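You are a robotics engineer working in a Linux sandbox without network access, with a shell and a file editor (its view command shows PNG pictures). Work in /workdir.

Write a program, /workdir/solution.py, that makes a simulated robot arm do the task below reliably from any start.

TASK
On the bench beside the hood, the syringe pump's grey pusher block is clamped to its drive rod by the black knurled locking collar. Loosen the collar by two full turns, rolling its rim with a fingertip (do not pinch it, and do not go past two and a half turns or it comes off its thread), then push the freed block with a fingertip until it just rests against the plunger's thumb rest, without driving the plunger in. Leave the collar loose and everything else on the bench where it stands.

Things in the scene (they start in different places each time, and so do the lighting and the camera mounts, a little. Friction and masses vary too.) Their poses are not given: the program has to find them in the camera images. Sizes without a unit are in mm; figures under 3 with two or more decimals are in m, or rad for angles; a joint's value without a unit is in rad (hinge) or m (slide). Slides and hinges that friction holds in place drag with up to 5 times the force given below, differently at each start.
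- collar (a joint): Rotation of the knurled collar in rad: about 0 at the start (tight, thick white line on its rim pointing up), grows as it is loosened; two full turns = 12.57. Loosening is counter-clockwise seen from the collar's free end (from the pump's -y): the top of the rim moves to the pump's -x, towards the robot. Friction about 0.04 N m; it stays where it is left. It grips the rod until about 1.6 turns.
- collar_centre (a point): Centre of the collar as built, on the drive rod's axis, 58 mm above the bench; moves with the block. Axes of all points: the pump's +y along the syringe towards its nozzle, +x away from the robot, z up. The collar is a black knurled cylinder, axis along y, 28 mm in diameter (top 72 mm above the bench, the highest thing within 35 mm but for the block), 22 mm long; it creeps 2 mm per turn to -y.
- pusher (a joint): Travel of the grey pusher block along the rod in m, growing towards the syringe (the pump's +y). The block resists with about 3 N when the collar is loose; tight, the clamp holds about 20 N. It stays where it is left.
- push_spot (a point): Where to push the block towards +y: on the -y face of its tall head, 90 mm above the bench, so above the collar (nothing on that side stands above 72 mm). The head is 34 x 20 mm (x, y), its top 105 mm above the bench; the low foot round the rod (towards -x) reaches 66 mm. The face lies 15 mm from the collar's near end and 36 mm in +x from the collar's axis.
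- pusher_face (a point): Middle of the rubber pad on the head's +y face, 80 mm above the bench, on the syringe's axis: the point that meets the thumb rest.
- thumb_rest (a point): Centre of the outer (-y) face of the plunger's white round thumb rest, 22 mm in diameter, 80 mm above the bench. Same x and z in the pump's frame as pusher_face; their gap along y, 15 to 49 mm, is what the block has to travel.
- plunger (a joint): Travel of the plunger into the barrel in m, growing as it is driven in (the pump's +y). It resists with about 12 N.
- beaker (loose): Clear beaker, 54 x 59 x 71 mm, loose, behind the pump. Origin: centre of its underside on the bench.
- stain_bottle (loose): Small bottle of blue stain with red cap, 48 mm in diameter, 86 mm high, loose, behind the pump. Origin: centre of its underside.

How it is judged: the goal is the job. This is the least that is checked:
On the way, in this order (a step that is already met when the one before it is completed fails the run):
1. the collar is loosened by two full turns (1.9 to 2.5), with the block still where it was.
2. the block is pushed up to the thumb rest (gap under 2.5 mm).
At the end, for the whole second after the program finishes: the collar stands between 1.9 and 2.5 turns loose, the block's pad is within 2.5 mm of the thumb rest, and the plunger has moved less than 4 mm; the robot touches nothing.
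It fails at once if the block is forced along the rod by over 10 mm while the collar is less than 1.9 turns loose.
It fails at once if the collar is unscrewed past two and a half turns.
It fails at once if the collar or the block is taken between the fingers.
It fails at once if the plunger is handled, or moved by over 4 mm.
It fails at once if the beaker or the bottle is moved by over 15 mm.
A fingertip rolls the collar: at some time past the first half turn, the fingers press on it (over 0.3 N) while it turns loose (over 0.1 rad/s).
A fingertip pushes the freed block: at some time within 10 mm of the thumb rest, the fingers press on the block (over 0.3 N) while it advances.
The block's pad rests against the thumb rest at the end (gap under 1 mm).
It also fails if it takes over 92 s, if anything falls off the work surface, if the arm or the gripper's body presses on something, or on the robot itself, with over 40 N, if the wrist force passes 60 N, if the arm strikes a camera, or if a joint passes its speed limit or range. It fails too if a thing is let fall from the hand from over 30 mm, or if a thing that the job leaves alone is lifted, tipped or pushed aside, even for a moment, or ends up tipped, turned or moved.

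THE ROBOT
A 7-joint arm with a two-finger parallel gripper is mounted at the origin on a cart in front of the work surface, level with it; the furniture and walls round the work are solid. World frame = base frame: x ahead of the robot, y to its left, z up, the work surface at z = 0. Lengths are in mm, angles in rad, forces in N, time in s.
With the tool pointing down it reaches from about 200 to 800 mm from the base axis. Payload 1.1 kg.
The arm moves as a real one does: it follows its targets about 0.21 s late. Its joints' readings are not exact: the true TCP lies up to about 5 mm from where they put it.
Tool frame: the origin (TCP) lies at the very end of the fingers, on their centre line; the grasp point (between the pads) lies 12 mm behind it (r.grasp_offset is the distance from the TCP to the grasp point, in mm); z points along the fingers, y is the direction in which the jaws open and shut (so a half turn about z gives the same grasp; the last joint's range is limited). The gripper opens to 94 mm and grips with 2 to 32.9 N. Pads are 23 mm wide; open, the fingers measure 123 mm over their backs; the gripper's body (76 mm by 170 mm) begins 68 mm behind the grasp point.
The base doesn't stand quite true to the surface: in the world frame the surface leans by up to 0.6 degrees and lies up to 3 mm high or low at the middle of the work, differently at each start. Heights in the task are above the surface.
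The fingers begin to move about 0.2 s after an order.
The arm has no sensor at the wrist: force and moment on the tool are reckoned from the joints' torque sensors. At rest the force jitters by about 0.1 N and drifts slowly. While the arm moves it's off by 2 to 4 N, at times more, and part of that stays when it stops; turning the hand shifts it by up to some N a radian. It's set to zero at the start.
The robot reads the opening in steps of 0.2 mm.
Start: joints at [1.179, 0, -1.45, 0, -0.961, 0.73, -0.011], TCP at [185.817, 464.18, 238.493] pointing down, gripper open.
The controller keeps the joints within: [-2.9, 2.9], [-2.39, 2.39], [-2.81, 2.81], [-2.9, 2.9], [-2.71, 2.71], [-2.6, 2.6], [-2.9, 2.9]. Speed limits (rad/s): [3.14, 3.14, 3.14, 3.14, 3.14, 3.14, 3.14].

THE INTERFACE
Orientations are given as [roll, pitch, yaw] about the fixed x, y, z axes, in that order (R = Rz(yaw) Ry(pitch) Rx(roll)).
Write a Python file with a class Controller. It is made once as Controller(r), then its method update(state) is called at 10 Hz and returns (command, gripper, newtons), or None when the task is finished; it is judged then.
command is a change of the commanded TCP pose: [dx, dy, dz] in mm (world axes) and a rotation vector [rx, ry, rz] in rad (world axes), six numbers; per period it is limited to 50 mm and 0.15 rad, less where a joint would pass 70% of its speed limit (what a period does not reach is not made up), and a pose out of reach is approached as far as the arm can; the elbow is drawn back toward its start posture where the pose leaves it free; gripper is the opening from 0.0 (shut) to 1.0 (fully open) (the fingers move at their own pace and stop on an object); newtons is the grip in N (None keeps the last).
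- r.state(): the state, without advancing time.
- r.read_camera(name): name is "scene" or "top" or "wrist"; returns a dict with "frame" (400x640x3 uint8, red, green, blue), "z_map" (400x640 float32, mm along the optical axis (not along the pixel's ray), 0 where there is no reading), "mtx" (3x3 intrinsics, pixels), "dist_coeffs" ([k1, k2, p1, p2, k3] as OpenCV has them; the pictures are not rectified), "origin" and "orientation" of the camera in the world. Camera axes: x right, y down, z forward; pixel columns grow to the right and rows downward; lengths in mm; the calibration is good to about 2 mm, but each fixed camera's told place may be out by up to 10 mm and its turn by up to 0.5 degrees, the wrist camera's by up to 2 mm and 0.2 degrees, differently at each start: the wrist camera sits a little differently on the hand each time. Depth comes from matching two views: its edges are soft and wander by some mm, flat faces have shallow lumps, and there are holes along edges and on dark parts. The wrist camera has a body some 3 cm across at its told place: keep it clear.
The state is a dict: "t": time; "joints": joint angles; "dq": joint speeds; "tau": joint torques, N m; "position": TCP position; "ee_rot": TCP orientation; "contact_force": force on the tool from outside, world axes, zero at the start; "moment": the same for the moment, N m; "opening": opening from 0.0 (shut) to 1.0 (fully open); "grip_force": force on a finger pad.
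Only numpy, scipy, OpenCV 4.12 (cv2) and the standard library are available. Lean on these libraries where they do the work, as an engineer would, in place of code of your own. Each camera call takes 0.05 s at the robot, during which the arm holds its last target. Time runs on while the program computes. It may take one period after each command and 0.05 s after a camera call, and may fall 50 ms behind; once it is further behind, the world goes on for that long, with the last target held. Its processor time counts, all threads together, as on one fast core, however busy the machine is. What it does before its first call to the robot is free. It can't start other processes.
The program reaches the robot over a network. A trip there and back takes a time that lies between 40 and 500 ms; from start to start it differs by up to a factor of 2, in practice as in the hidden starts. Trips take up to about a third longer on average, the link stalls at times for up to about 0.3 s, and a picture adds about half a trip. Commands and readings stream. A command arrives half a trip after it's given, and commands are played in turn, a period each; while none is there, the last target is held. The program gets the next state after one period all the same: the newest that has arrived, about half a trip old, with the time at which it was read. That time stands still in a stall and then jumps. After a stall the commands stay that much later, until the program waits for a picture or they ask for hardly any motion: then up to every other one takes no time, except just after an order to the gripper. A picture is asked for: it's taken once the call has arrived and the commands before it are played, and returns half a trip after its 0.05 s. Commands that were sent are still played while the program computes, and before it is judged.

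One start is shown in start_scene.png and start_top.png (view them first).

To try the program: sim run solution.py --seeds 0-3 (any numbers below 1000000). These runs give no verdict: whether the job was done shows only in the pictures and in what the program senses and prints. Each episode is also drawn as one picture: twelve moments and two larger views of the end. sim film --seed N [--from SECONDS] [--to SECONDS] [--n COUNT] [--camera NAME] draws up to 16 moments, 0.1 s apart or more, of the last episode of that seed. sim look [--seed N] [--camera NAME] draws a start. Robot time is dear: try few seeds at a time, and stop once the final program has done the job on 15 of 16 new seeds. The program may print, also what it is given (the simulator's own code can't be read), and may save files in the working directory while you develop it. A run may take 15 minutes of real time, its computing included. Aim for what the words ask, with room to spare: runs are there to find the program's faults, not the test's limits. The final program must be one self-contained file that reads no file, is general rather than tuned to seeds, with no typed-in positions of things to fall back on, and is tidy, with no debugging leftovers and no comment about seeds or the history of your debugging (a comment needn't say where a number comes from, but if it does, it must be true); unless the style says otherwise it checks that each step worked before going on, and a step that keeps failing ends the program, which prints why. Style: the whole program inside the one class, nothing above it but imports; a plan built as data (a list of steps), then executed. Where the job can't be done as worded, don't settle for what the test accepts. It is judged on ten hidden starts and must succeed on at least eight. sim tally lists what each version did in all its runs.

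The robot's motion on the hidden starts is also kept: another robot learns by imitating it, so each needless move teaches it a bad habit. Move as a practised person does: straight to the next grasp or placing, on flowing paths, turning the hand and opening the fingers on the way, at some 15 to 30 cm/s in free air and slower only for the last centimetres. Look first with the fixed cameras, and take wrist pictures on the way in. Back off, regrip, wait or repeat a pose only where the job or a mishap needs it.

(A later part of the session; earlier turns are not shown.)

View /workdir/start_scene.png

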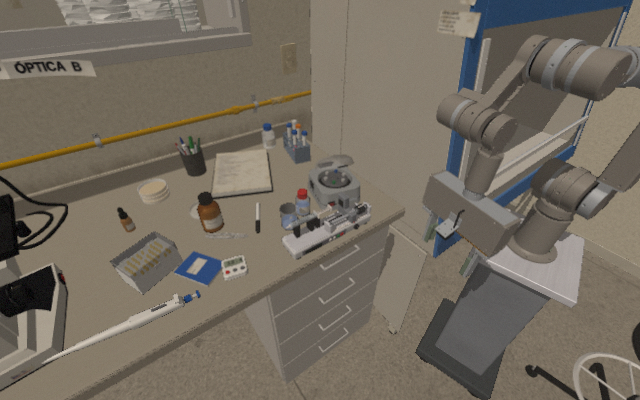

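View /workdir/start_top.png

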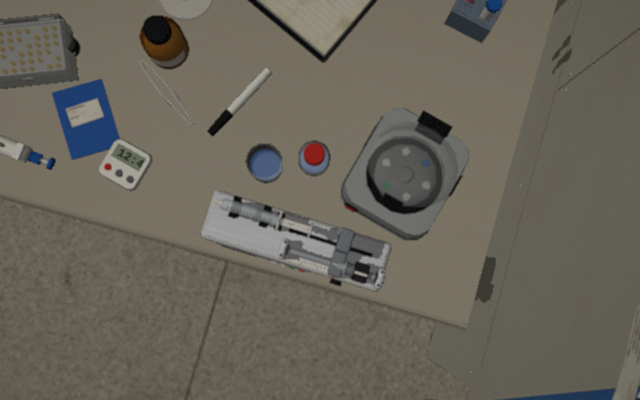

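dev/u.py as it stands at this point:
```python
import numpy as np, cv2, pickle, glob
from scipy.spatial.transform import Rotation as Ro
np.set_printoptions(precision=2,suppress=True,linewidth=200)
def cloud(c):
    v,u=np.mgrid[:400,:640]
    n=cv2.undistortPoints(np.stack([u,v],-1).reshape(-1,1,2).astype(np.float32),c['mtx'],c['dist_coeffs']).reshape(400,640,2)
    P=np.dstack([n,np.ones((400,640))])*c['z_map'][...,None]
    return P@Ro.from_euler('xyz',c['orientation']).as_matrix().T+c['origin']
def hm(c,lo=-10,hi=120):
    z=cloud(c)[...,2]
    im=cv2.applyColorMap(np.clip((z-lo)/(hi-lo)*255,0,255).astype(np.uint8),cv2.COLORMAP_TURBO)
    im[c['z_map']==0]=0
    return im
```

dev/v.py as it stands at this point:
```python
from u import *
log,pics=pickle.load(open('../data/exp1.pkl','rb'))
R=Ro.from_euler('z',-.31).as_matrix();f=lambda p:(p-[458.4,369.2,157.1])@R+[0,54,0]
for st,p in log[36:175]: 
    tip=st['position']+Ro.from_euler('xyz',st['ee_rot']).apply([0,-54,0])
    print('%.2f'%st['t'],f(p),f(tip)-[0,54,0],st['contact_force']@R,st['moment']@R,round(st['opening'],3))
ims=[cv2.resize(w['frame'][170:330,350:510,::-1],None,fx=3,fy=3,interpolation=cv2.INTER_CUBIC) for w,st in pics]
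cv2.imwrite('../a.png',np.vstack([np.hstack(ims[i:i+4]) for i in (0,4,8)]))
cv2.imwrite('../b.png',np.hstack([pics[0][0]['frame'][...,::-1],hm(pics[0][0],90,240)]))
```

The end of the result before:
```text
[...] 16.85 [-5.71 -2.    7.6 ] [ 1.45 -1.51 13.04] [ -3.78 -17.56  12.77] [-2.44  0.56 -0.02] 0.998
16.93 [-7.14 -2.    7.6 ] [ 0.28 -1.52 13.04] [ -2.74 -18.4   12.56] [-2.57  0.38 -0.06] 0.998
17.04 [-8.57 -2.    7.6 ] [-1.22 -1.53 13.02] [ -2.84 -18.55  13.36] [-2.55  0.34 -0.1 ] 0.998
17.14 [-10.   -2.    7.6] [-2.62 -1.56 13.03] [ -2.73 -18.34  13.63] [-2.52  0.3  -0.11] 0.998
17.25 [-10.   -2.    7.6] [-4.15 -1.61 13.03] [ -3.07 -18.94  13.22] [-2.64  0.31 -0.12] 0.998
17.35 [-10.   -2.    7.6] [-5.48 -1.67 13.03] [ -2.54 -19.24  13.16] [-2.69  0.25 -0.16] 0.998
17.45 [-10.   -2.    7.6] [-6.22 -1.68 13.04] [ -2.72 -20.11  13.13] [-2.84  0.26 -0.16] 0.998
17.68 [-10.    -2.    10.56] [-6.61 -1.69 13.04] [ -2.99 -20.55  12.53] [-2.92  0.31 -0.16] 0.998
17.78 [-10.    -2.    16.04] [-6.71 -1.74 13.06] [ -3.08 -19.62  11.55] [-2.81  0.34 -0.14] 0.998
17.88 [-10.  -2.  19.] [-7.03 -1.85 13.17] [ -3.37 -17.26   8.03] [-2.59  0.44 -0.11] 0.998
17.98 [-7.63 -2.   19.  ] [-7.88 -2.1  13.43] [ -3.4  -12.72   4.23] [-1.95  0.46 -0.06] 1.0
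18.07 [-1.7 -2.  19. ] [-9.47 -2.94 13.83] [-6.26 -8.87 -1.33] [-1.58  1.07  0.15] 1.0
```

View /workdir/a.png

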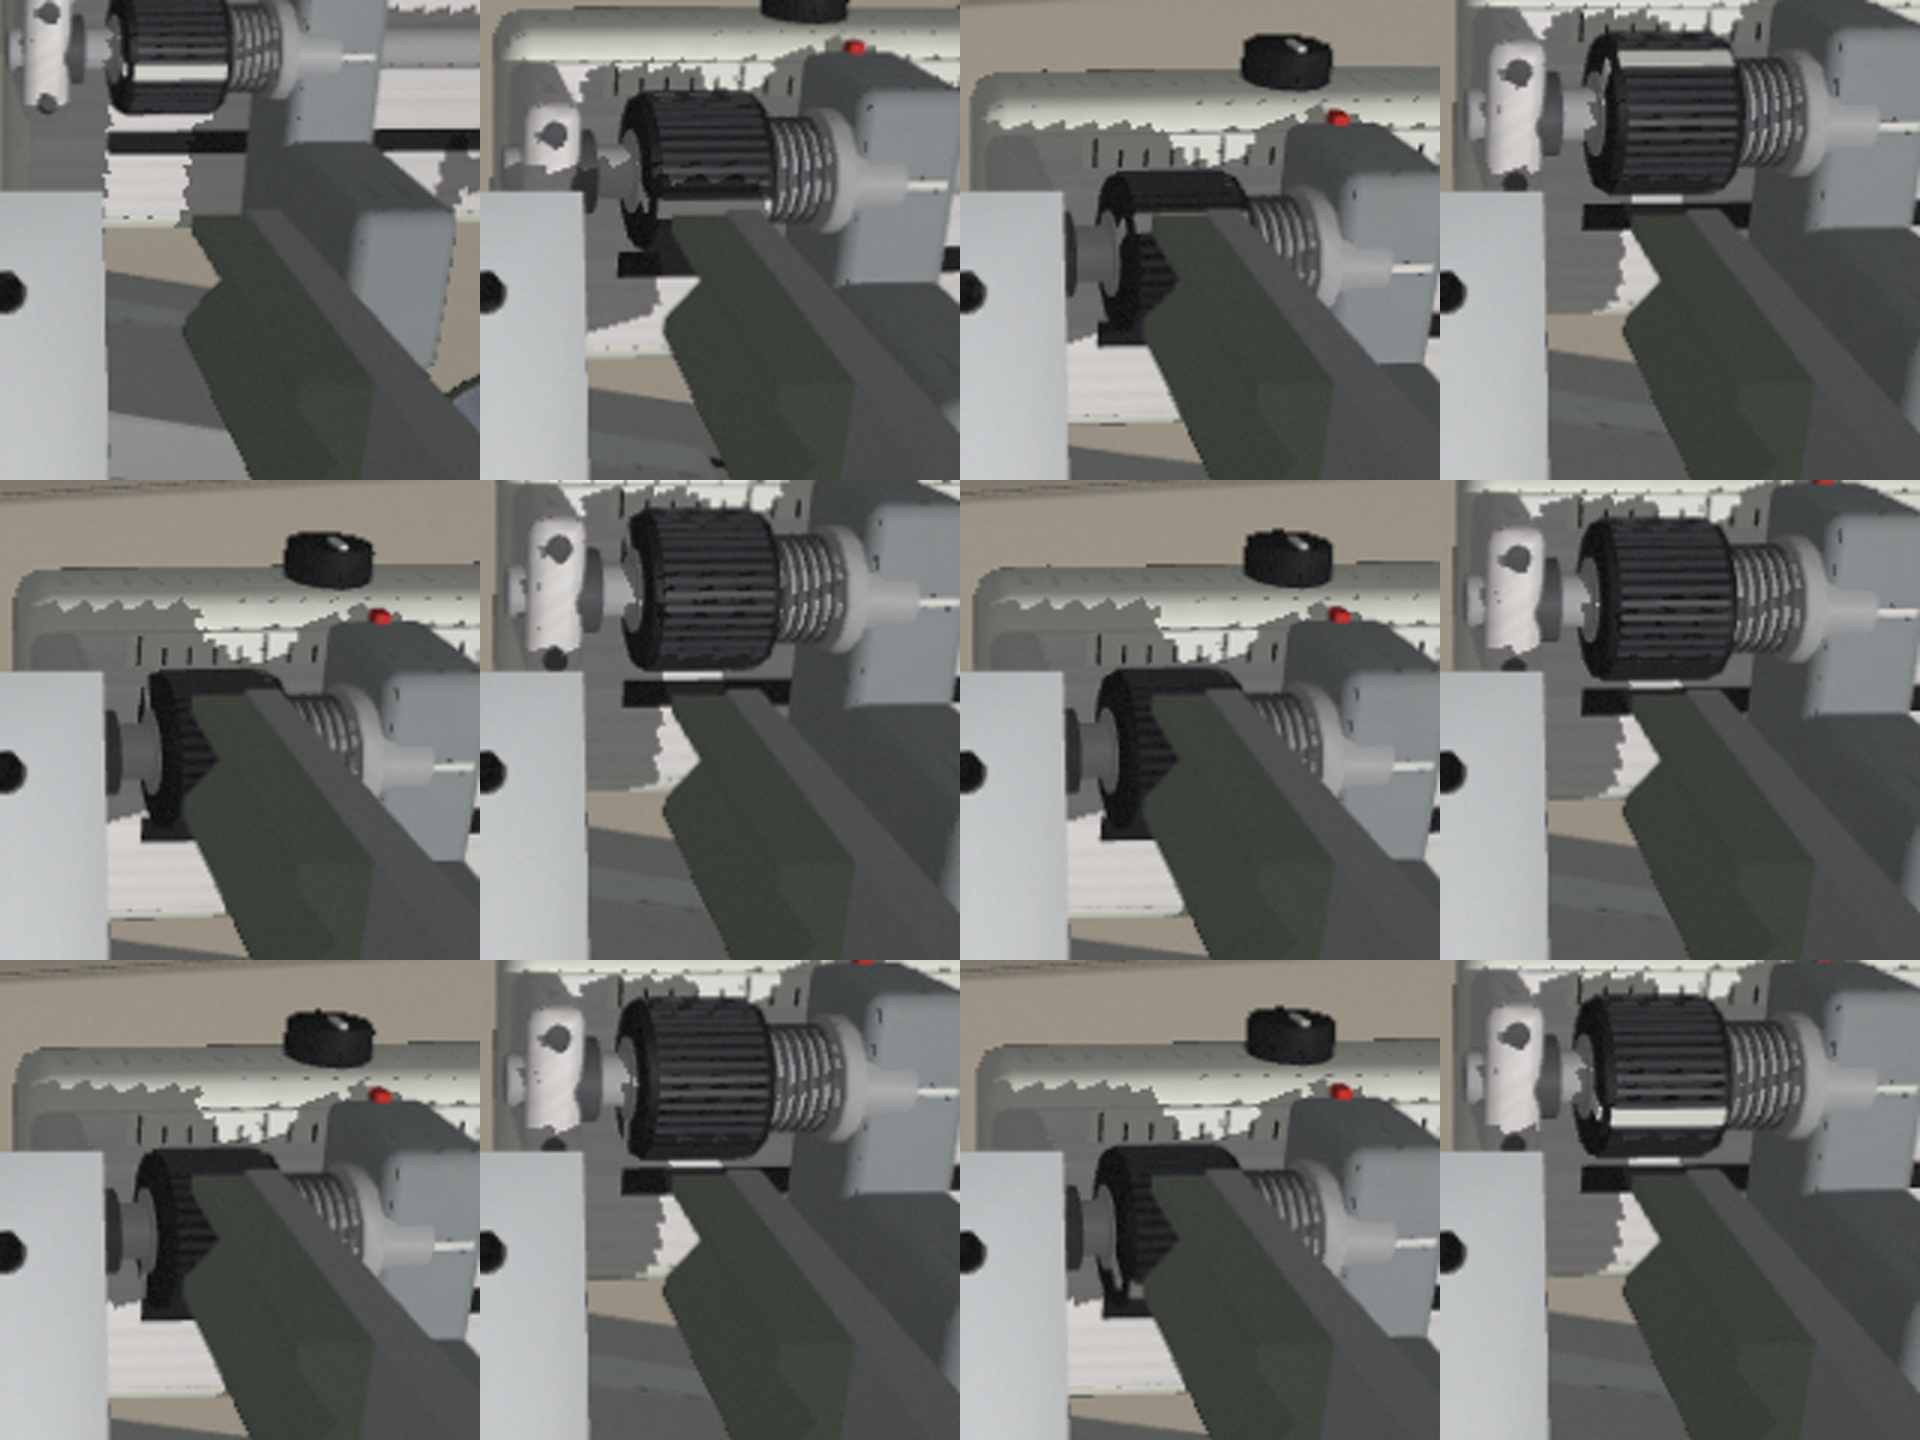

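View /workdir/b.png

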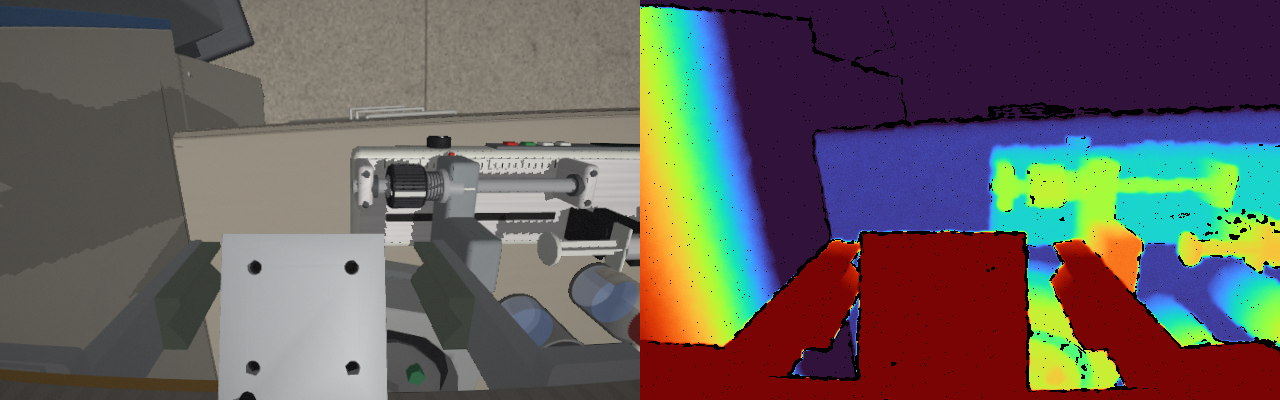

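```bash
cd /workdir/dev; cat > kin.py <<'E'
from u import *
from scipy.optimize import least_squares
L=pickle.load(open('../data/look.pkl','rb'))[0]; log=pickle.load(open('../data/exp1.pkl','rb'))[0]
A=L+log
Q=np.array([s['joints'] for s,_ in A]);P=np.array([s['position'] for s,_ in A])
# planar part
def fk(x,q):
    a2=q[:,1];a3=a2-q[:,2];a5=a3-q[:,4];a6=a5+q[:,5]
    r=x[0]+0*a2;z=x[1]+0*a2
    for i,a in enumerate((a2,a3,a5)):
        r=r+x[2+2*i]*np.sin(a)+x[3+2*i]*np.cos(a); z=z+x[2+2*i]*np.cos(a)-x[3+2*i]*np.sin(a)
    return np.c_[r+x[8]*np.sin(a6),z+x[8]*np.cos(a6)]
rr=P[:,0]*np.cos(Q[:,0])+P[:,1]*np.sin(Q[:,0]);tt=-P[:,0]*np.sin(Q[:,0])+P[:,1]*np.cos(Q[:,0])
o=least_squares(lambda x:(fk(x,Q)-np.c_[rr,P[:,2]]).ravel(),np.zeros(9));print(o.x,np.std(o.fun),np.polyfit(Q[:,3],tt,1))
np.set_printoptions(precision=2)
q0=log[72][0]['joints']
for s,p in log[44:180:2]: print('%.2f'%s['t'],(s['joints']-q0)*1000,s['tau'],s['contact_force'])
E
python3 kin.py
```

```text
[ -0.9  252.96 324.74   0.62 419.87  -0.79 124.51  -0.48 297.71] 0.004108388933168201 [391.14   5.26]
4.65 [-0.01 -2.71  8.59 -0.02 -2.77  8.15 -0.01] [  7.56 -30.96  14.7    0.49   7.19  -4.26   0.46] [-10.26  -5.43  -0.73]
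4.84 [-0.   -2.69  8.08  0.   -2.78  7.78  0.02] [  7.54 -30.44  14.7    0.47   7.25  -4.26   0.46] [-10.31  -5.4   -0.65]
5.05 [ 0.02 -2.72  7.47 -0.02 -2.82  7.14  0.02] [  7.51 -29.68  14.81   0.43   7.43  -4.28   0.47] [-10.48  -5.49  -0.8 ]
5.24 [ 0.   -2.74  6.84 -0.02 -1.98  6.76 -0.  ] [  7.54 -28.49  14.79   0.44   7.27  -4.47   0.46] [-10.59  -5.69  -0.61]
5.44 [-0.   -2.7   6.24 -0.01 -1.89  5.87  0.03] [  7.56 -27.13  14.91   0.45   7.35  -4.4    0.46] [-10.77  -5.76  -0.64]
5.64 [ 0.01 -2.7   5.62  0.01 -1.88  5.32  0.01] [  7.48 -25.49  14.98   0.38   7.42  -4.4    0.47] [-10.7   -5.69  -0.9 ]
5.85 [ 0.02 -2.72  5.   -0.01 -1.88  4.73  0.02] [  7.48 -23.37  14.92   0.36   7.47  -4.33   0.47] [-10.53  -5.62  -0.95]
6.05 [ 0.01 -2.71  4.34  0.   -1.52  4.19  0.03] [  7.51 -21.01  15.     0.36   7.34  -4.4    0.47] [-10.51  -5.69  -0.9 ]
6.25 [ 0.02 -2.7   3.75 -0.01 -0.95  3.43  0.01] [  7.63 -18.53  15.03   0.43   7.24  -4.28   0.46] [-10.2   -5.62  -1.29]
6.44 [ 0.02 -2.69  3.14 -0.06 -0.94  2.9   0.01] [  7.61 -15.58  14.88   0.4    7.18  -4.2    0.44] [-10.06  -5.47  -1.19]
6.64 [ 0.01 -2.7   2.5  -0.02 -0.96  2.4  -0.02] [  7.5  -12.2   14.83   0.32   7.29  -4.22   0.45] [-10.11  -5.46  -0.97]
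6.85 [ 0.02 -2.67  1.88  0.01 -0.96  1.77  0.02] [ 7.31 -8.59 14.95  0.18  7.5  -4.21  0.46] [-10.19  -5.17  -1.23]
7.05 [ 0.01 -0.76  1.21  0.01  0.01  1.    0.02] [  7.29 -11.13  15.18   0.15   7.32  -4.33   0.48] [-10.6   -5.42  -1.18]
7.25 [-0.02 -0.19  0.62 -0.05 -0.01  0.54  0.02] [  7.15 -10.82  14.93   0.03   7.17  -4.22   0.47] [-10.52  -4.96  -1.24]
7.45 [0. 0. 0. 0. 0. 0. 0.] [  7.44 -10.9   15.05   0.22   7.31  -4.25   0.45] [-10.19  -5.43  -1.26]
7.64 [ 0.01  0.16 -0.59 -0.05  0.   -0.57  0.02] [  7.37 -10.83  14.75   0.14   7.22  -4.05   0.45] [-9.72 -4.86 -1.27]
7.84 [ 0.01  0.26 -1.11 -0.01  0.78 -0.98 -0.01] [  7.36 -10.53  14.47   0.11   6.92  -4.05   0.45] [-9.8  -4.98 -0.64]
8.04 [ 0.    0.21 -1.43 -0.03  0.86 -1.45 -0.03] [ 7.38 -9.74 13.85  0.12  6.88 -4.1   0.45] [-10.12  -5.18   0.76]
8.25 [ 0.03  0.2  -1.8  -0.02  1.03 -1.97 -0.07] [ 7.4  -8.5  13.11  0.1   6.97 -4.27  0.46] [-10.68  -5.91   3.01]
8.44 [ 0.01  0.16 -2.17  0.02  1.18 -2.33 -0.15] [ 7.38 -7.43 12.36  0.07  7.05 -4.44  0.46] [-11.39  -6.33   4.98]
8.65 [ 0.01  0.08 -2.37 -0.    1.29 -2.58 -0.16] [ 7.4  -7.01 11.9   0.1   7.1  -4.54  0.46] [-11.62  -6.84   6.24]
8.84 [-0.01  0.11 -2.58 -0.    1.37 -2.87 -0.24] [ 7.39 -6.62 11.45  0.08  7.13 -4.63  0.46] [-11.99  -7.09   7.53]
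9.04 [-0.    0.04 -2.79  0.02  1.48 -3.12 -0.24] [ 7.41 -6.24 11.09  0.11  7.27 -4.8   0.45] [-12.55  -7.59   8.8 ]
9.23 [-0.01  0.05 -2.97 -0.01  1.57 -3.37 -0.24] [ 7.4  -5.78 10.64  0.1   7.34 -4.92  0.46] [-12.83  -8.24  10.04]
9.45 [-0.02 -0.01 -3.23 -0.09  1.73 -3.82 -0.2 ] [ 7.4  -5.33 10.17  0.1   7.36 -5.01  0.46] [-12.79  -9.01  11.22]
9.65 [-0.03 -0.05 -3.42 -0.11  1.93 -4.08 -0.2 ] [ 7.51 -4.99  9.85  0.17  7.44 -5.11  0.46] [-12.84 -10.    12.37]
9.85 [-0.09 -0.05 -3.6  -0.16  2.03 -4.4  -0.18] [ 7.62 -4.54  9.4   0.24  7.45 -5.18  0.44] [-12.62 -10.7   13.5 ]
10.04 [-0.07 -0.1  -3.86 -0.18  2.21 -4.73 -0.2 ] [ 7.63 -4.09  9.11  0.25  7.58 -5.33  0.44] [-12.96 -11.66  14.58]
10.25 [-0.07 -0.09 -4.07 -0.22  2.38 -5.12 -0.13] [ 7.69 -3.59  8.57  0.29  7.52 -5.34  0.44] [-12.72 -12.45  15.87]
10.45 [-0.09 -0.14 -4.28 -0.27  2.53 -5.38 -0.09] [ 7.69 -3.33  8.25  0.28  7.53 -5.39  0.44] [-12.61 -12.99  16.55]
10.65 [-0.1  -0.11 -4.32 -0.25  2.56 -5.43 -0.13] [ 7.69 -3.29  8.19  0.28  7.55 -5.4   0.44] [-12.56 -13.07  16.8 ]
10.84 [-0.11 -0.13 -4.3  -0.26  2.54 -5.47 -0.12] [ 7.67 -3.26  8.16  0.28  7.54 -5.4   0.44] [-12.55 -13.11  16.79]
11.04 [-0.1  -0.13 -4.31 -0.23  2.53 -5.45 -0.09] [ 7.68 -3.26  8.17  0.27  7.54 -5.41  0.45] [-12.65 -13.1   16.8 ]
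11.25 [-0.09 -0.14 -4.28 -0.27  2.55 -5.47 -0.15] [ 7.67 -3.28  8.2   0.27  7.55 -5.42  0.45] [-12.61 -13.2   16.73]
11.44 [-0.1  -0.13 -4.35 -0.26  2.53 -5.46 -0.18] [ 8.05 -3.83  7.94  0.27  7.53 -5.45  0.45] [-12.65 -13.17  16.73]
11.64 [-0.14 -0.34 -4.63 -0.3   3.06 -6.17  1.39] [ 12.54 -11.55   4.16   0.19   6.88  -5.56   0.55] [-13.49 -15.09  26.09]
11.84 [ 1.73 -2.18 -6.83 -1.72  3.14 -8.16  7.14] [ 15.23 -14.24   2.97   1.05   6.14  -5.29   0.27] [ -9.45 -19.93  27.74]
12.05 [  4.6   -6.74 -11.84  -4.78   3.31 -12.34  13.24] [ 17.33 -15.02   2.92   2.27   5.39  -4.49   0.05] [ -5.69 -20.76  25.97]
12.24 [  8.62 -11.47 -16.81  -4.72   3.1  -12.26  15.78] [ 15.77 -14.61   3.4    2.13   4.62  -5.11   0.22] [ -8.68 -19.75  26.87]
12.45 [ 13.47 -16.42 -22.29  -4.8    2.32 -12.89  20.04] [ 15.25 -14.08   3.5    1.8    4.53  -5.55   0.27] [-10.2  -20.54  27.5 ]
12.65 [ 17.6  -21.02 -27.29  -4.82   0.76 -15.02  24.85] [ 15.55 -14.03   3.17   1.93   4.09  -5.21   0.17] [ -8.95 -20.24  27.03]
12.83 [ 21.45 -25.25 -31.74  -4.85  -0.81 -16.67  29.25] [ 15.93 -13.64   2.99   2.05   3.81  -4.99   0.09] [ -7.97 -20.7   27.12]
13.22 [ 23.96 -28.13 -34.71  -4.9   -1.82 -17.69  32.05] [ 16.25 -13.48   2.95   2.26   3.95  -5.1    0.03] [ -8.07 -21.66  27.53]
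13.43 [ 24.28 -28.69 -34.84  -4.75  -2.84 -17.88  32.03] [ 14.93 -16.24  11.43   2.02   3.79  -3.42   0.08] [ -8.07 -18.43  23.25]
13.62 [ 25.82 -29.23 -33.68  -4.32  -4.42 -13.81  31.85] [ 10.84 -17.82  20.89   2.2    3.19  -1.95  -0.03] [ -6.26 -10.11   9.3 ]
13.82 [ 25.93 -25.33 -25.68  -0.31  -7.22  -4.54  21.87] [-12.17  -7.43  28.65   0.88   4.39  -2.27  -0.04] [-8.62 -5.63 -1.33]
14.02 [ 9.02 -4.85  2.8   0.1  -7.02  5.59  2.94] [-11.79 -10.14  27.11  -0.     7.28  -2.53   0.08] [-10.6   -4.55  -1.01]
14.22 [-11.55  13.95  24.61   0.08   0.99  13.52 -12.38] [ -9.65 -12.2   26.39  -0.06   7.22  -2.75   0.11] [-11.03  -4.75  -0.17]
14.54 [-16.81  17.58  30.01   0.1    3.45  15.97 -16.68] [ -9.77 -10.79  27.22   0.24   7.51  -2.93   0.06] [-11.13  -5.82  -0.5 ]
14.75 [-16.84  17.59  30.08   0.1    3.55  15.99 -16.53] [ -0.15 -25.11  19.62   0.21   6.88  -3.68   0.5 ] [-11.16  -5.89  -0.75]
14.95 [-13.14  10.96  22.36   0.07   3.43  12.46  -6.73] [  9.22 -32.19  14.56   0.42   4.38  -4.19   0.42] [-9.62 -5.83 -0.87]
15.15 [-3.69  0.7  10.82  0.08 -0.74  7.87 -1.42] [  7.76 -29.64  14.58   0.37   5.02  -4.56   0.44] [-10.97  -6.62  -0.04]
15.35 [-0.67 -0.26  2.31  0.09 -0.82  1.55 -0.27] [  8.28 -28.16  14.51   0.53   5.5   -4.44   0.41] [-10.17  -7.05   0.03]
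15.55 [-0.24 -0.48 -2.93  0.09 -0.77 -4.25 -0.17] [  8.61 -23.47  10.97   0.44   7.26  -5.03   0.42] [-12.46  -9.66   9.66]
15.73 [-0.23 -0.57 -3.61  0.07 -0.81 -5.7  -0.22] [  8.78 -22.54   9.12   0.54   7.31  -5.18   0.4 ] [-12.81 -10.98  14.25]
15.95 [-0.27 -0.72 -3.95  0.06 -0.78 -6.31 -0.23] [ 10.17 -23.05   8.5    0.4    7.31  -5.21   0.48] [-12.82 -11.29  15.22]
16.15 [ 0.98 -4.15 -7.75 -0.43 -0.65 -9.33  4.84] [ 12.81 -23.14   9.03   0.32   6.78  -4.61   0.23] [ -8.25 -14.19  12.67]
16.35 [  3.57  -8.77 -12.49  -0.5   -0.71 -10.87   9.03] [ 13.51 -22.3    8.87   0.22   6.32  -4.99   0.23] [ -8.91 -15.71  14.11]
16.54 [  7.45 -13.23 -17.53  -0.53  -0.79 -11.68  12.79] [ 13.73 -22.71   9.03   0.38   5.09  -4.87   0.19] [ -7.79 -15.57  13.03]
16.75 [ 11.6  -18.2  -22.77  -1.07  -1.24 -12.82  16.85] [ 13.21 -22.78   9.61   0.37   4.87  -5.09   0.26] [ -9.26 -15.42  12.77]
16.93 [ 15.49 -22.5  -27.26  -1.19  -2.86 -14.54  20.91] [ 14.   -22.91   9.73   0.84   4.85  -5.08   0.16] [ -8.22 -16.69  12.56]
17.14 [ 19.78 -27.38 -32.31  -1.23  -4.57 -16.36  25.65] [ 14.05 -22.09   9.08   0.7    4.68  -5.     0.13] [ -8.19 -16.63  13.63]
17.35 [ 23.92 -32.1  -37.14  -1.25  -6.34 -17.95  29.98] [ 14.02 -21.69   9.7    0.91   4.96  -5.16   0.09] [ -8.29 -17.55  13.16]
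17.68 [ 25.59 -33.83 -38.86  -1.28  -7.03 -18.43  31.57] [ 14.39 -22.58  10.51   1.12   5.51  -5.56   0.08] [ -9.12 -18.66  12.53]
17.88 [ 25.9  -34.38 -39.    -1.12  -8.08 -18.63  31.54] [ 13.15 -25.35  18.81   0.94   5.15  -3.72   0.11] [ -8.47 -15.4    8.03]
18.07 [ 27.75 -35.12 -37.52  -0.57 -10.68 -12.33  31.07] [  8.08 -25.57  27.78   0.92   4.27  -2.43  -0.06] [-8.67 -6.53 -1.33]
18.28 [ 27.23 -32.05 -19.37  -0.56 -13.18  -2.58  20.28] [-12.69  -5.65  28.15   1.17   6.82  -2.93  -0.04] [-9.84 -7.21 -2.14]
18.48 [ 6.37 -5.92  7.07 -0.59 -6.13  7.11  0.93] [ -9.67 -10.11  26.94   1.43   7.12  -2.65  -0.05] [-9.17 -7.3  -0.03]
```

```bash
cd /workdir; cat > solution.py <<'E'
import cv2
import numpy as np
from scipy.interpolate import BPoly
from scipy.optimize import least_squares
from scipy.spatial.transform import Rotation


class Controller:
    """Loosens the syringe pump's collar, then pushes the block up to the thumb rest.

    The hand points down and stays open, its jaws along the drive rod. Only the finger
    on the syringe's side works, so nothing is pinched and the wrist camera sees the
    collar. "Tip" is the middle of that finger's end face.

    Units are mm, N, s and rad. The pump frame has the pump's axes, and its origin on
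    the bench under the centre of the collar as first seen.
    """

    PERIOD = 0.1
    LAG = 0.33                          # from a command to its showing in the state
    TURN = 2 * np.pi

    # Hand and arm
    TIP = np.array([0.0, -54.25, 0.0])  # in the tool frame
    TIP_HALF_X, TIP_HALF_Y = 11.5, 7.25
    GRIP = 32.0                         # holds the finger open against the push
    # How far the tip gives under load, mm/N, in radial, tangential and vertical axes.
    COMPLIANCE = np.array([[0.77, 0.0, 0.38], [0.0, 0.6, 0.0], [0.38, 0.0, 0.48]])

    # Pump; boxes are (lowest corner, highest corner)
    AXIS_Z, RADIUS, COLLAR_HALF, PITCH = 58.0, 14.0, 11.0, 2.0
    SYRINGE_X, SYRINGE_Z = 36.0, 80.0
    FACE_Y, PAD_Y = 26.0, 47.0
    HEAD = ((19, 26, 36), (53, 46, 105))
    FOOT = ((-18, 26, 36), (19, 46, 66))
    DECK = ((-21, -38, 5), (55, 244, 35.5))
    DRIVE = ((-9, -34, 36), (9, 120, 66))
    SYRINGE = ((26, 85, 36), (46, 220, 88))

    # Rolling
    GOAL = 2.07 * TURN
    MAX_STROKE = 0.57 * TURN
    LINE_IN_VIEW = (-0.6, 1.15)         # collar angles at which its line is sure to show
    CLEARANCE = 4.5
    ROLL_SPEED = 28.0
    PRESS, MAX_PRESS = 14.0, 32.0

    # Pushing
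    PUSH_Z = 86.0
    PUSH_SPEED, DOCK_SPEED = 30.0, 4.0
    MAX_PUSH = 28.0

    def __init__(self, r):
        self.r = r
        self.state = None
        self.position = self.rotation = None    # commanded TCP pose
        self.origin = self.axes = None          # pump frame
        self.rest_y = None                      # thumb rest's face in the pump frame
        self.angle = 0.0                        # collar; an upper bound while its line is hidden
        self.travel = 0.0                       # block
        self.press = self.PRESS
        self.drag = 6.0                         # force along the rim that turns the collar
        self.felt = np.zeros(3)                 # where the collar is felt, less where it is seen
        self.plan = [
            # what, how, attempts
            ("find the pump", self.find_pump, 3),
            ("measure the collar, block and thumb rest", self.survey, 3),
            ("reach the collar", self.reach_collar, 1),
            ("loosen the collar", self.loosen_collar, 1),
            ("push the block to the thumb rest", self.push_block, 3),
        ]
        self.commands = self.execute()

    def update(self, state):
        self.fresh = self.state is None or state["t"] > self.state["t"]
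        self.state = state
        if self.position is None:
            self.position = np.array(state["position"], float)
            self.rotation = Rotation.from_euler("xyz", state["ee_rot"])
        return next(self.commands, None)

    def execute(self):
        """Runs the plan. A step yields commands, and raises RuntimeError if it did not work."""
        for what, step, attempts in self.plan:
            for _ in range(attempts):
                try:
                    yield from step()
                    break
                except RuntimeError as error:
                    why = error
            else:
                print(f"Stopped: could not {what}: {why}")
                return
        print(f"Done: collar {self.angle / self.TURN:.2f} turns loose, "
              f"block pushed {self.travel:.1f} mm to the thumb rest")

    # ------------------------------------------------------------------ steps

    def find_pump(self):
        points = self.cloud(self.r.read_camera("top"), 2)
        points = points[np.abs(points[:, 2]) < 300]
        counts, edges = np.histogram(points[:, 2], 60, (-300, 300))
        level = edges[counts.argmax()] + 5
        bench = np.median(points[np.abs(points[:, 2] - level) < 15, 2])
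        self.match_outline(points, bench, np.radians(np.arange(-90, 91, 4)), 5.0)
        yield from ()

    def survey(self):
        yield from self.move([[30, 8, 138]], 190, self.hand_rotation())
        yield from self.hold(1)
        points = self.cloud(self.r.read_camera("wrist"), 2)
        local = self.to_pump(points)
        near = np.all((local > [-70, -90, -25]) & (local < [85, 220, 122]), axis=1)
        points, height = points[near], local[near, 2]
        deck = points[np.abs(height - self.DECK[1][2]) < 17, 2]
        if len(deck) < 300:
            raise RuntimeError("the pump is not under the wrist camera")
        yaws = self.axes.as_euler("xyz")[2] + np.radians(np.arange(-8, 9, 2))
        self.match_outline(points, np.median(deck) - self.DECK[1][2], yaws, 2.5)
        self.fit_pump(points)
        self.rest_y = self.find_thumb_rest(self.to_pump(points))

    def reach_collar(self):
        start = self.stroke_start(self.next_stroke())
        above = [start[0], start[1] - 3, self.commanded_tip()[2] - 10]
        yield from self.move([above, start], 110, self.hand_rotation())
        yield from self.hold(1)
        if not self.read_collar():
            raise RuntimeError("the white line on the collar does not show")

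    def loosen_collar(self):
        stroke = self.next_stroke()
        while self.state["t"] < 72:
            self.angle += yield from self.roll(stroke)
            reckoned = self.angle
            yield from self.swing_back(self.next_stroke())
            seen = self.read_collar()
            if seen and self.angle >= 2 * self.TURN:
                return
            if self.angle < reckoned - 0.6:
                self.press = min(self.press + 6, self.MAX_PRESS)
            stroke = self.next_stroke()
        raise RuntimeError(f"the finger keeps slipping, at {self.angle / self.TURN:.2f} turns at most")

    def push_block(self):
        touch_y = self.FACE_Y + self.travel - self.TIP_HALF_Y
        start = np.array([self.SYRINGE_X - 3, touch_y - 5, self.PUSH_Z])
        yield from self.move([start - [0, 6, 0], start], 80)
        stopped = yield from self.slide(start, touch_y)
        back = self.measured_tip() - [0, 10, 0]
        yield from self.move([back - [0, 3, 0], back, back + [0, 0, 50]], 90)
        yield from self.hold(2)
        self.travel = self.find_block(self.to_pump(self.cloud(self.r.read_camera("wrist"), 2)))
        gap = self.rest_y - self.PAD_Y - self.travel
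        if gap > (2.0 if stopped else 0.5):
            raise RuntimeError(f"the block stands {gap:.1f} mm short")

    # ---------------------------------------------------------------- rolling

    def next_stroke(self):
        """Rim length to roll next: even strokes that stop with the line in view once a turn."""
        stop = self.GOAL
        if self.angle < self.TURN + self.LINE_IN_VIEW[0] + 0.01:
            stop -= self.TURN
        left = max(stop - self.angle, 0.3)
        return self.RADIUS * left / np.ceil(left / self.MAX_STROKE)

    def rim(self, s):
        """Tip position, outward normal and heading after rolling s from mid-stroke.

        The tip's leading edge rides up the far side of the rim, its flat end crosses
        the top, and its trailing edge rides down the near side.
        """
        flat = np.clip(s, -self.TIP_HALF_X, self.TIP_HALF_X)
        a = (s - flat) / self.RADIUS
        normal = np.array([-np.sin(a), 0, np.cos(a)])
        heading = np.array([-np.cos(a), 0, -np.sin(a)])
        return self.collar_centre() + self.felt + self.RADIUS * normal - [flat, 0, 0], normal, heading

    def rim_progress(self, tip):
        """The s of the rim pose nearest to a tip position."""
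        x, _, z = tip - self.collar_centre() - self.felt
        flat = np.clip(-x, -self.TIP_HALF_X, self.TIP_HALF_X)
        return flat + self.RADIUS * np.arctan2(-x - flat, z)

    def collar_centre(self):
        return np.array([0, -self.PITCH * self.angle / self.TURN, self.AXIS_Z])

    def stroke_span(self, length):
        """Even a short stroke begins well behind the collar, where the finger does not hide it."""
        first = -max(length / 2, 22.0)
        return first, first + length

    def stroke_start(self, length):
        tip, normal, _ = self.rim(self.stroke_span(length)[0])
        return tip + self.CLEARANCE * normal

    def roll(self, length):
        """Presses on the rim, rolls it and lets go. Returns the angle rolled if nothing slipped.

        The arm is a spring: the target lies off the rim by the deflection that makes the
        wanted force, which is trimmed to hold the pressure and to leave none along the rod.
        """
        first, last = self.stroke_span(length)
        compliance = self.compliance()
        begin = 0.6
        end = begin + length / self.ROLL_SPEED + 0.3

        def progress(t):
            return first + length * self.ramped(t - begin, end - begin, 0.3)

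        def load(t):
            return np.interp(t, [0.2, 0.7, end, end + 0.3], [0, 1, 1, 0])

        unloaded, track, drags = [], [], []
        extra_press = side = 0.0
        for t in np.arange(1, round((end + 0.3) / self.PERIOD) + 1) * self.PERIOD:
            if t < 0.45:
                unloaded.append(self.force())
            force = self.force() - np.mean(unloaded, axis=0)
            if self.fresh and t > begin + self.LAG:
                tip = self.measured_tip()
                s = self.rim_progress(tip)
                _, normal, heading = self.rim(s)
                extra_press += 0.15 * (self.press * load(t - self.LAG) - force @ normal)
                extra_press = np.clip(extra_press, -12, 12)
                side = np.clip(side - 0.15 * force[1], -8, 8)
                self.drag = np.clip(self.drag + 0.25 * (progress(t - self.LAG) - s), 0, 22)
                if force @ normal > 5:
                    track.append(tip)
                    drags.append(-force @ heading)
            if np.linalg.norm(force) > 48:
                break
            tip, normal, heading = self.rim(progress(t))
            wanted = load(t) * ((self.press + extra_press) * normal + [0, side, 0])
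            wanted -= load(t) ** 2 * self.drag * heading
            lift = np.interp(t, [0, 0.2], [self.CLEARANCE, 0])
            yield self.command(tip + lift * normal - compliance @ wanted)
        if len(track) < 3:
            self.felt -= 2 * self.rim(first)[1]
            return length / self.RADIUS
        self.feel_collar(track)
        self.press = np.clip(2.0 * np.median(drags), self.press, self.MAX_PRESS)
        return (progress(t) - first) / self.RADIUS

    def feel_collar(self, track):
        """Shifts the planned rim onto the tip positions at which the collar was felt."""
        poses = [self.rim(self.rim_progress(tip)) for tip in track]
        normals = np.array([normal for _, normal, _ in poses])
        misses = [(tip - on_rim) @ normal for tip, (on_rim, normal, _) in zip(track, poses)]
        self.felt += np.linalg.solve(normals.T @ normals + 0.5 * np.eye(3), normals.T @ misses)

    def swing_back(self, length):
        """Loops over the collar to the start of the next stroke."""
        here, start = self.commanded_tip(), self.stroke_start(length)
        top = self.AXIS_Z + self.felt[2] + self.RADIUS + 14
        yield from self.move([[here[0] - 8, start[1], top], [start[0] + 3, start[1], top], start], 90)
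        yield from self.hold(1)

    # ---------------------------------------------------------------- pushing

    def slide(self, start, touch_y):
        """Pushes along the rod, slowing towards the thumb rest. True if the block was felt to stop."""
        gap = self.rest_y - self.PAD_Y - self.travel
        target = start.copy()
        unloaded, history, sliding = [], [], []
        for tick in range(120):
            if tick < 4:
                unloaded.append(self.force()[1])
            push = np.mean(unloaded) - self.force()[1]
            now, moved = self.state["t"], self.measured_tip()[1] - touch_y
            if self.fresh:
                history.append((now, moved, push))
                times, places, pushes = np.array(history).T
                advance = moved - np.interp(now - 0.3, times, places)
                sliding = pushes[(places > max(3, moved - 8)) & (places < moved - 0.7)]
                rise = push - np.median(sliding) if len(sliding) >= 3 else 0.0
                if rise > 3.0 and advance < 0.5 or rise > 8.0:
                    return True
            if push > self.MAX_PUSH or moved > gap + 4:
                return False
            target[1] += self.PERIOD * np.clip((gap - moved - 1) / 0.8, self.DOCK_SPEED, self.PUSH_SPEED)
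            yield self.command(target)
        return False

    # ----------------------------------------------------------------- motion

    def to_pump(self, points):
        return self.axes.apply(points - self.origin, inverse=True)

    def hand_rotation(self):
        return self.axes * Rotation.from_euler("x", np.pi)

    def commanded_tip(self):
        return self.to_pump(self.position + self.rotation.apply(self.TIP))

    def measured_tip(self):
        rotation = Rotation.from_euler("xyz", self.state["ee_rot"])
        return self.to_pump(self.state["position"] + rotation.apply(self.TIP))

    def force(self):
        return self.axes.apply(self.state["contact_force"], inverse=True)

    def compliance(self):
        """The arm's compliance in the pump's axes."""
        bearing = Rotation.from_euler("z", np.arctan2(self.position[1], self.position[0]))
        turn = (self.axes.inv() * bearing).as_matrix()
        return turn @ self.COMPLIANCE @ turn.T

    def command(self, tip, rotation=None):
        """The command that sends the tip to a point of the pump frame."""
        rotation = self.rotation if rotation is None else rotation
        position = self.origin + self.axes.apply(tip) - rotation.apply(self.TIP)
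        change = np.r_[position - self.position, (rotation * self.rotation.inv()).as_rotvec()]
        self.position, self.rotation = position, rotation
        return change, 1.0, self.GRIP

    def hold(self, periods):
        for _ in range(periods):
            yield self.command(self.commanded_tip())

    def move(self, controls, speed, rotation=None):
        """Takes the tip along a Bezier curve at about this mean speed, turning the hand on the way."""
        curve = BPoly(np.vstack([self.commanded_tip(), *controls])[:, None], [0, 1])(np.linspace(0, 1, 60))
        along = np.r_[0, np.cumsum(np.linalg.norm(np.diff(curve, axis=0), axis=1))]
        initial = self.rotation
        turn = np.zeros(3) if rotation is None else (rotation * initial.inv()).as_rotvec()
        count = int(np.ceil(max(along[-1] / speed, np.linalg.norm(turn) / 0.98, 0.4) / self.PERIOD))
        for i in range(1, count + 1):
            share = self.ramped(i, count, 0.3 * count)
            tip = [np.interp(share * along[-1], along, column) for column in curve.T]
            yield self.command(tip, Rotation.from_rotvec(share * turn) * initial)

    @staticmethod
    def ramped(t, duration, ramp):
        """Share of the way covered at time t, with a speed that ramps up, holds and ramps down."""
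        t = np.clip(t, 0, duration)
        rising, falling = min(t, ramp), max(t - duration + ramp, 0)
        return (t - rising + (rising ** 2 - falling ** 2) / (2 * ramp)) / (duration - ramp)

    # ----------------------------------------------------------------- vision

    @staticmethod
    def cloud(view, stride):
        """World points of every stride-th pixel that has a depth."""
        depth = view["z_map"][::stride, ::stride]
        rows, columns = np.nonzero(depth > 0)
        pixels = stride * np.c_[columns, rows].astype(np.float32)
        rays = cv2.undistortPoints(pixels[:, None], view["mtx"], view["dist_coeffs"])[:, 0]
        points = np.c_[rays, np.ones(len(rays))] * depth[rows, columns, None]
        return Rotation.from_euler("xyz", view["orientation"]).apply(points) + view["origin"]

    def match_outline(self, points, bench, yaws, cell):
        """Sets the pump frame roughly, by matching the pump's outlines at three heights."""
        levels = np.array([18, 50, 94])
        reach = int(170 / cell)
        middle = np.mean(self.DECK, axis=0) * [1, 1, 0]
        corner = points[:, :2].min(axis=0) - reach * cell
        cells = np.rint((points[:, :2] - corner) / cell).astype(int)
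        height = np.full(cells.max(axis=0) + reach + 1, -np.inf)
        np.maximum.at(height, tuple(cells.T), points[:, 2] - bench)
        known = np.isfinite(height)[..., None]
        seen = (np.where(height[..., None] > levels, 1, -1) * known).astype(np.float32)
        u, v = cell * np.mgrid[-reach:reach + 1, -reach:reach + 1]
        matches = []
        for yaw in yaws:
            x = middle[0] + u * np.cos(yaw) + v * np.sin(yaw)
            y = middle[1] - u * np.sin(yaw) + v * np.cos(yaw)

            def over(box, margin=0):
                (x0, y0, _), (x1, y1, _) = box
                return (x > x0 - margin) & (x < x1 + margin) & (y > y0 - margin) & (y < y1 + margin)

            parts = (self.DECK, self.DRIVE, self.SYRINGE, self.FOOT, self.HEAD)
            model = np.max([over(box) * box[1][2] for box in parts], axis=0)
            weight = np.dstack([over(self.DECK, 15), over(self.DECK), 3 * over(self.HEAD, 10)])
            template = (np.where(model[..., None] > levels, 1, -1) * weight).astype(np.float32)
            _, score, _, (j, i) = cv2.minMaxLoc(cv2.matchTemplate(seen, template, cv2.TM_CCORR))
            possible = np.sum(weight * known[i:i + len(u), j:j + len(u)])
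            matches.append((score, possible, yaw, i, j))
        score, possible, yaw, i, j = max(matches)
        self.quality = score / possible
        if score <= 0.55 * possible:
            raise RuntimeError("nothing in view has the pump's shape")
        self.axes = Rotation.from_euler("z", yaw)
        self.origin = np.r_[corner + cell * (np.array([i, j]) + reach), bench] - self.axes.apply(middle)

    @staticmethod
    def box_distance(points, box):
        beyond = np.maximum(box[0] - points, points - box[1])
        return np.linalg.norm(np.maximum(beyond, 0), axis=1) + np.minimum(beyond.max(axis=1), 0)

    def block_distance(self, points):
        return np.minimum(self.box_distance(points, self.HEAD), self.box_distance(points, self.FOOT))

    def pump_distance(self, points):
        """Signed distance to the deck, block, collar and rod."""
        radial = np.hypot(points[:, 0], points[:, 2] - self.AXIS_Z)
        collar = np.maximum(radial - self.RADIUS, np.abs(points[:, 1]) - self.COLLAR_HALF)
        return np.min([self.box_distance(points, self.DECK), self.block_distance(points),
                       collar, radial - 5], axis=0)

    def fit_pump(self, points):
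        """Refines the pump frame by fitting the pump's solid to the points."""
        for scale in (2.0, 0.6):
            local = self.to_pump(points)
            local = local[np.all((local > [-30, -14, 20]) & (local < [60, 100, 115]), axis=1)]
            local = local[np.abs(self.pump_distance(local)) < 5 * scale]
            if len(local) < 300:
                raise RuntimeError("too little of the pump shows")

            def misses(pose):
                return self.pump_distance(Rotation.from_rotvec(pose[3:] / 50).apply(local - pose[:3], inverse=True))

            pose = least_squares(misses, np.zeros(6), loss="soft_l1", f_scale=scale / 2, ftol=1e-4, max_nfev=15).x
            self.origin = self.origin + self.axes.apply(pose[:3])
            self.axes = self.axes * Rotation.from_rotvec(pose[3:] / 50)
        x, y, z = self.to_pump(points).T
        top = (np.abs(x) < 9) & (np.abs(y) < 8)
        if top.sum() < 15 or np.median(np.abs(np.hypot(x, z - self.AXIS_Z)[top] - self.RADIUS)) > 1.5:
            raise RuntimeError("the collar is not where the block puts it")

    def find_thumb_rest(self, local):
        """The y of the first face across the syringe's axis beyond the block."""
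        x, y, z = local.T
        ys = y[(np.hypot(x - self.SYRINGE_X, z - self.SYRINGE_Z) < 8) & (y > self.PAD_Y + 10) & (y < self.PAD_Y + 56)]
        if len(ys) < 10:
            raise RuntimeError("the thumb rest does not show")
        together = np.abs(ys[:, None] - ys) < 1.2
        return np.median(ys[together[together.sum(axis=1).argmax()]])

    def find_block(self, local):
        """How far the block has travelled."""
        local = local[np.all((local > [-18, 10, 45]) & (local < [56, 110, 112]), axis=1)]
        top = local[np.abs(local[:, 2] - self.HEAD[1][2]) < 3, 1]
        if len(top) < 30:
            raise RuntimeError("the block does not show")
        guess = np.percentile(top, 97) - self.HEAD[1][1]
        local = local[np.abs(self.block_distance(local - [0, guess, 0])) < 3]
        return least_squares(lambda y: self.block_distance(local - [0, y[0], 0]), [guess],
                             loss="soft_l1", f_scale=0.3).x[0]

    def read_collar(self):
        """Corrects the reckoned collar angle by its white line. True if the line shows.

        Slip only ever leaves the collar short of the reckoning, which settles the turn count.
        """
        line = self.find_line(self.r.read_camera("wrist"))
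        if line is not None:
            self.angle = line + self.TURN * np.floor((self.angle + 0.9 - line) / self.TURN)
            return True
        low, high = self.LINE_IN_VIEW
        overdue = (self.angle - low) % self.TURN
        if overdue < high - low:
            self.angle -= overdue
        return False

    def find_line(self, view):
        """Angle of the collar's white line from the top towards the robot, or None if it is hidden."""
        centre = self.collar_centre()
        eye = self.to_pump(view["origin"]) - centre
        distance, facing = np.hypot(eye[0], eye[2]), np.arctan2(-eye[0], eye[2])
        towards = np.array([-np.sin(facing), 0, np.cos(facing)])
        across = np.array([-np.cos(facing), 0, -np.sin(facing)])

        # Brightness across the collar, on its visible half and a little beyond either side.
        step = 0.2
        offsets = np.arange(-100, 101) * step
        bulge = np.sqrt(np.maximum(self.RADIUS ** 2 - offsets ** 2, 0))
        section = centre + np.outer(offsets * (1 - bulge / distance), across) + np.outer(bulge, towards)
        grid = section[:, None] + np.outer(np.linspace(-5, 5, 11), [0, 1, 0])
        world = self.origin + self.axes.apply(grid.reshape(-1, 3))
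        rays = Rotation.from_euler("xyz", view["orientation"]).apply(world - view["origin"], inverse=True)
        pixels = cv2.projectPoints(rays, np.zeros(3), np.zeros(3), view["mtx"], view["dist_coeffs"])[0]
        grey = cv2.cvtColor(view["frame"], cv2.COLOR_RGB2GRAY)
        strip = cv2.remap(grey, pixels.reshape(len(offsets), -1, 2).astype(np.float32), None, cv2.INTER_LINEAR)
        profile = np.median(strip, axis=1) + 5.0

        # Centre the profile on the collar's two dark edges.
        black = np.median(profile[np.abs(offsets) < 11])
        shade = np.log(np.clip(profile, black, 2.2 * black))
        shifts, band = np.arange(-15, 16) * step, np.arange(1, 6) * step
        contrast = sum(sign * np.interp(shifts[:, None] + side * (self.RADIUS + sign * band), offsets, shade)
                       for side in (-1, 1) for sign in (-1, 1)).sum(axis=1)
        offsets = offsets - shifts[contrast.argmax()]

        inside = np.flatnonzero(np.abs(offsets) < self.RADIUS - 1.8)
        peak = inside[profile[inside].argmax()]
        self.dbg = (profile, shifts[contrast.argmax()], profile[peak] / black, facing)
        dark = offsets[profile < (profile[peak] + black) / 2]
        low = dark[dark < offsets[peak]].max(initial=-np.inf)
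        high = dark[dark > offsets[peak]].min(initial=np.inf)
        if profile[peak] < 2.0 * black or max(-low, high) >= self.RADIUS:
            return None
        edges = np.array([low, high])
        return facing + np.mean(np.arcsin(edges / self.RADIUS) - edges / distance)
E
cat > dev/tail.py <<'E'


import pickle
_Base = Controller
class _R:
    def __init__(s, r): s.r=r; s.pics=[]
    def read_camera(s, n):
        v=s.r.read_camera(n); c=s.c; s.pics.append(dict(name=n,view=v,t=c.state['t'],angle=c.angle,origin=c.origin,axes=c.axes)); return v
class Controller(_Base):
    def __init__(s, r):
        w=_R(r); w.c=s; s.log=[]; s.tag=''; s.n=0; super().__init__(w)
    def update(s, st):
        try: c=super().update(st)
        except Exception:
            import traceback; print(traceback.format_exc()); c=None
        s.log.append((st,s.position+s.rotation.apply(s.TIP),s.tag))
        if c is None:
            k='%d'%(s.r.pics[0]['view']['origin'][0]*1000); print('log',k)
            pickle.dump(dict(log=s.log,pics=s.r.pics,origin=s.origin,axes=s.axes,rest_y=s.rest_y,felt=s.felt,travel=s.travel),open('/workdir/data/run_%s.pkl'%k,'wb'))
        return c
    def match_outline(s,*a):
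        super().match_outline(*a); print('match',s.origin.round(1),s.axes.as_euler('xyz').round(3),round(getattr(s,'quality',0),2))
    def find_thumb_rest(s,l):
        y=super().find_thumb_rest(l); print('fit',s.origin.round(1),s.axes.as_euler('xyz').round(3),'gap %.1f'%(y-s.PAD_Y)); return y
    def roll(s,l):
        s.n+=1; s.tag='roll%d'%s.n; a=yield from super().roll(l); s.tag='back'; return a
    def read_collar(s):
        a=s.angle; k=super().read_collar()
        print('t %.1f reck %.0f -> %.0f'%(s.state['t'],np.degrees(a),np.degrees(s.angle)),k,'press %.1f drag %.1f'%(s.press,s.drag),s.felt.round(1),np.round(getattr(s,'dbg',[0])[1:],2)); return k
    def slide(s,*a):
        s.tag='push'; k=yield from super().slide(*a); s.tag='out'; print('slide',k,'tip gap %.2f'%(s.rest_y-s.PAD_Y-(s.measured_tip()[1]+s.TIP_HALF_Y-s.FACE_Y))); return k
    def find_block(s,l):
        y=super().find_block(l); print('seen gap %.2f'%(s.rest_y-s.PAD_Y-y)); return y
E
cat > dev/go.sh <<'E'
cd /workdir; cat solution.py dev/tail.py > dev/logged.py; sim run dev/logged.py --seeds $1
E
cat > dev/show.py <<'E'
from u import *
import sys
np.set_printoptions(formatter={'float':lambda x:'%6.1f'%x})
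d=pickle.load(open('/workdir/data/run_%s.pkl'%sys.argv[1],'rb'))
f=lambda p:d['axes'].apply(p-d['origin'],inverse=True)-[0,0,58]
last='';f0=0
for st,p,tag in d['log']:
    F=d['axes'].apply(st['contact_force'],inverse=True)
    if tag!=last and tag[:4] in('roll','push'): f0=F
    last=tag
    if float(sys.argv[2])<=st['t']<=float(sys.argv[3]): print('%5.2f %-6s'%(st['t'],tag),f(p),f(st['position']+Ro.from_euler('xyz',st['ee_rot']).apply([0,-54.25,0])),F-f0,'%.1f'%(st['opening']*94))
E
cd dev; cat > v.py <<'E'
from u import *
import sys,time; sys.path.insert(0,'..')
from solution import Controller
class R:
    def read_camera(s,n): return s.v
r=R()
for f in sorted(glob.glob('../data/cap_*'))[::-1]+['../data/cap_478025.pkl']:
    r.v=pickle.load(open(f,'rb'))['top'];c=Controller(r);t=time.process_time();list(c.find_pump());print(c.origin,c.axes.as_euler('xyz'),c.quality,time.process_time()-t)
log,pics=pickle.load(open('../data/exp1.pkl','rb'))
c.position=np.zeros(3);c.rotation=Ro.identity();r.v=pics[0][0];c.move=lambda *a:();t=time.process_time();list(c.survey());print(c.origin,c.axes.as_euler('xyz',degrees=True),c.quality,c.rest_y,time.process_time()-t)
for i in (3,5,7,9,11):
    c.angle=(i-1)*.6;l=c.find_line(pics[i][0]);print(l and np.degrees(l),c.dbg[1:])
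E
python3 v.py
```

```text
[463.36 431.09  97.03] [ 0.    0.   -0.24] 0.7247944612721765 0.30716388799999994
[464.79 368.94 107.28] [ 0.    0.   -0.31] 0.7667514843087362 0.31561359099999997
[460.59 358.28  98.44] [ 0.    0.   -0.24] 0.7284372331340735 0.30270789600000003
[469.94 376.68 101.6 ] [ 0.    0.   -0.31] 0.7589658048373644 0.31069722
[464.79 368.94 107.28] [ 0.    0.   -0.31] 0.7667514843087362 0.3075928979999998
[459.09 369.63  99.69] [ -0.03   0.18 -17.45] 0.7374853507450193 89.15244564417601 0.14589805600000005
60.39066308198478 (np.float64(0.0), np.float64(3.087719298245614), np.float64(0.31129089096665796))
None (np.float64(0.2), np.float64(1.6545454545454545), np.float64(0.3085532269174983))
None (np.float64(0.2), np.float64(1.6981132075471699), np.float64(0.31706827922981623))
None (np.float64(0.2), np.float64(1.6296296296296295), np.float64(0.31651567266219555))
-11.902585738428519 (np.float64(0.2), np.float64(3.603448275862069), np.float64(0.3141007416381073))
```

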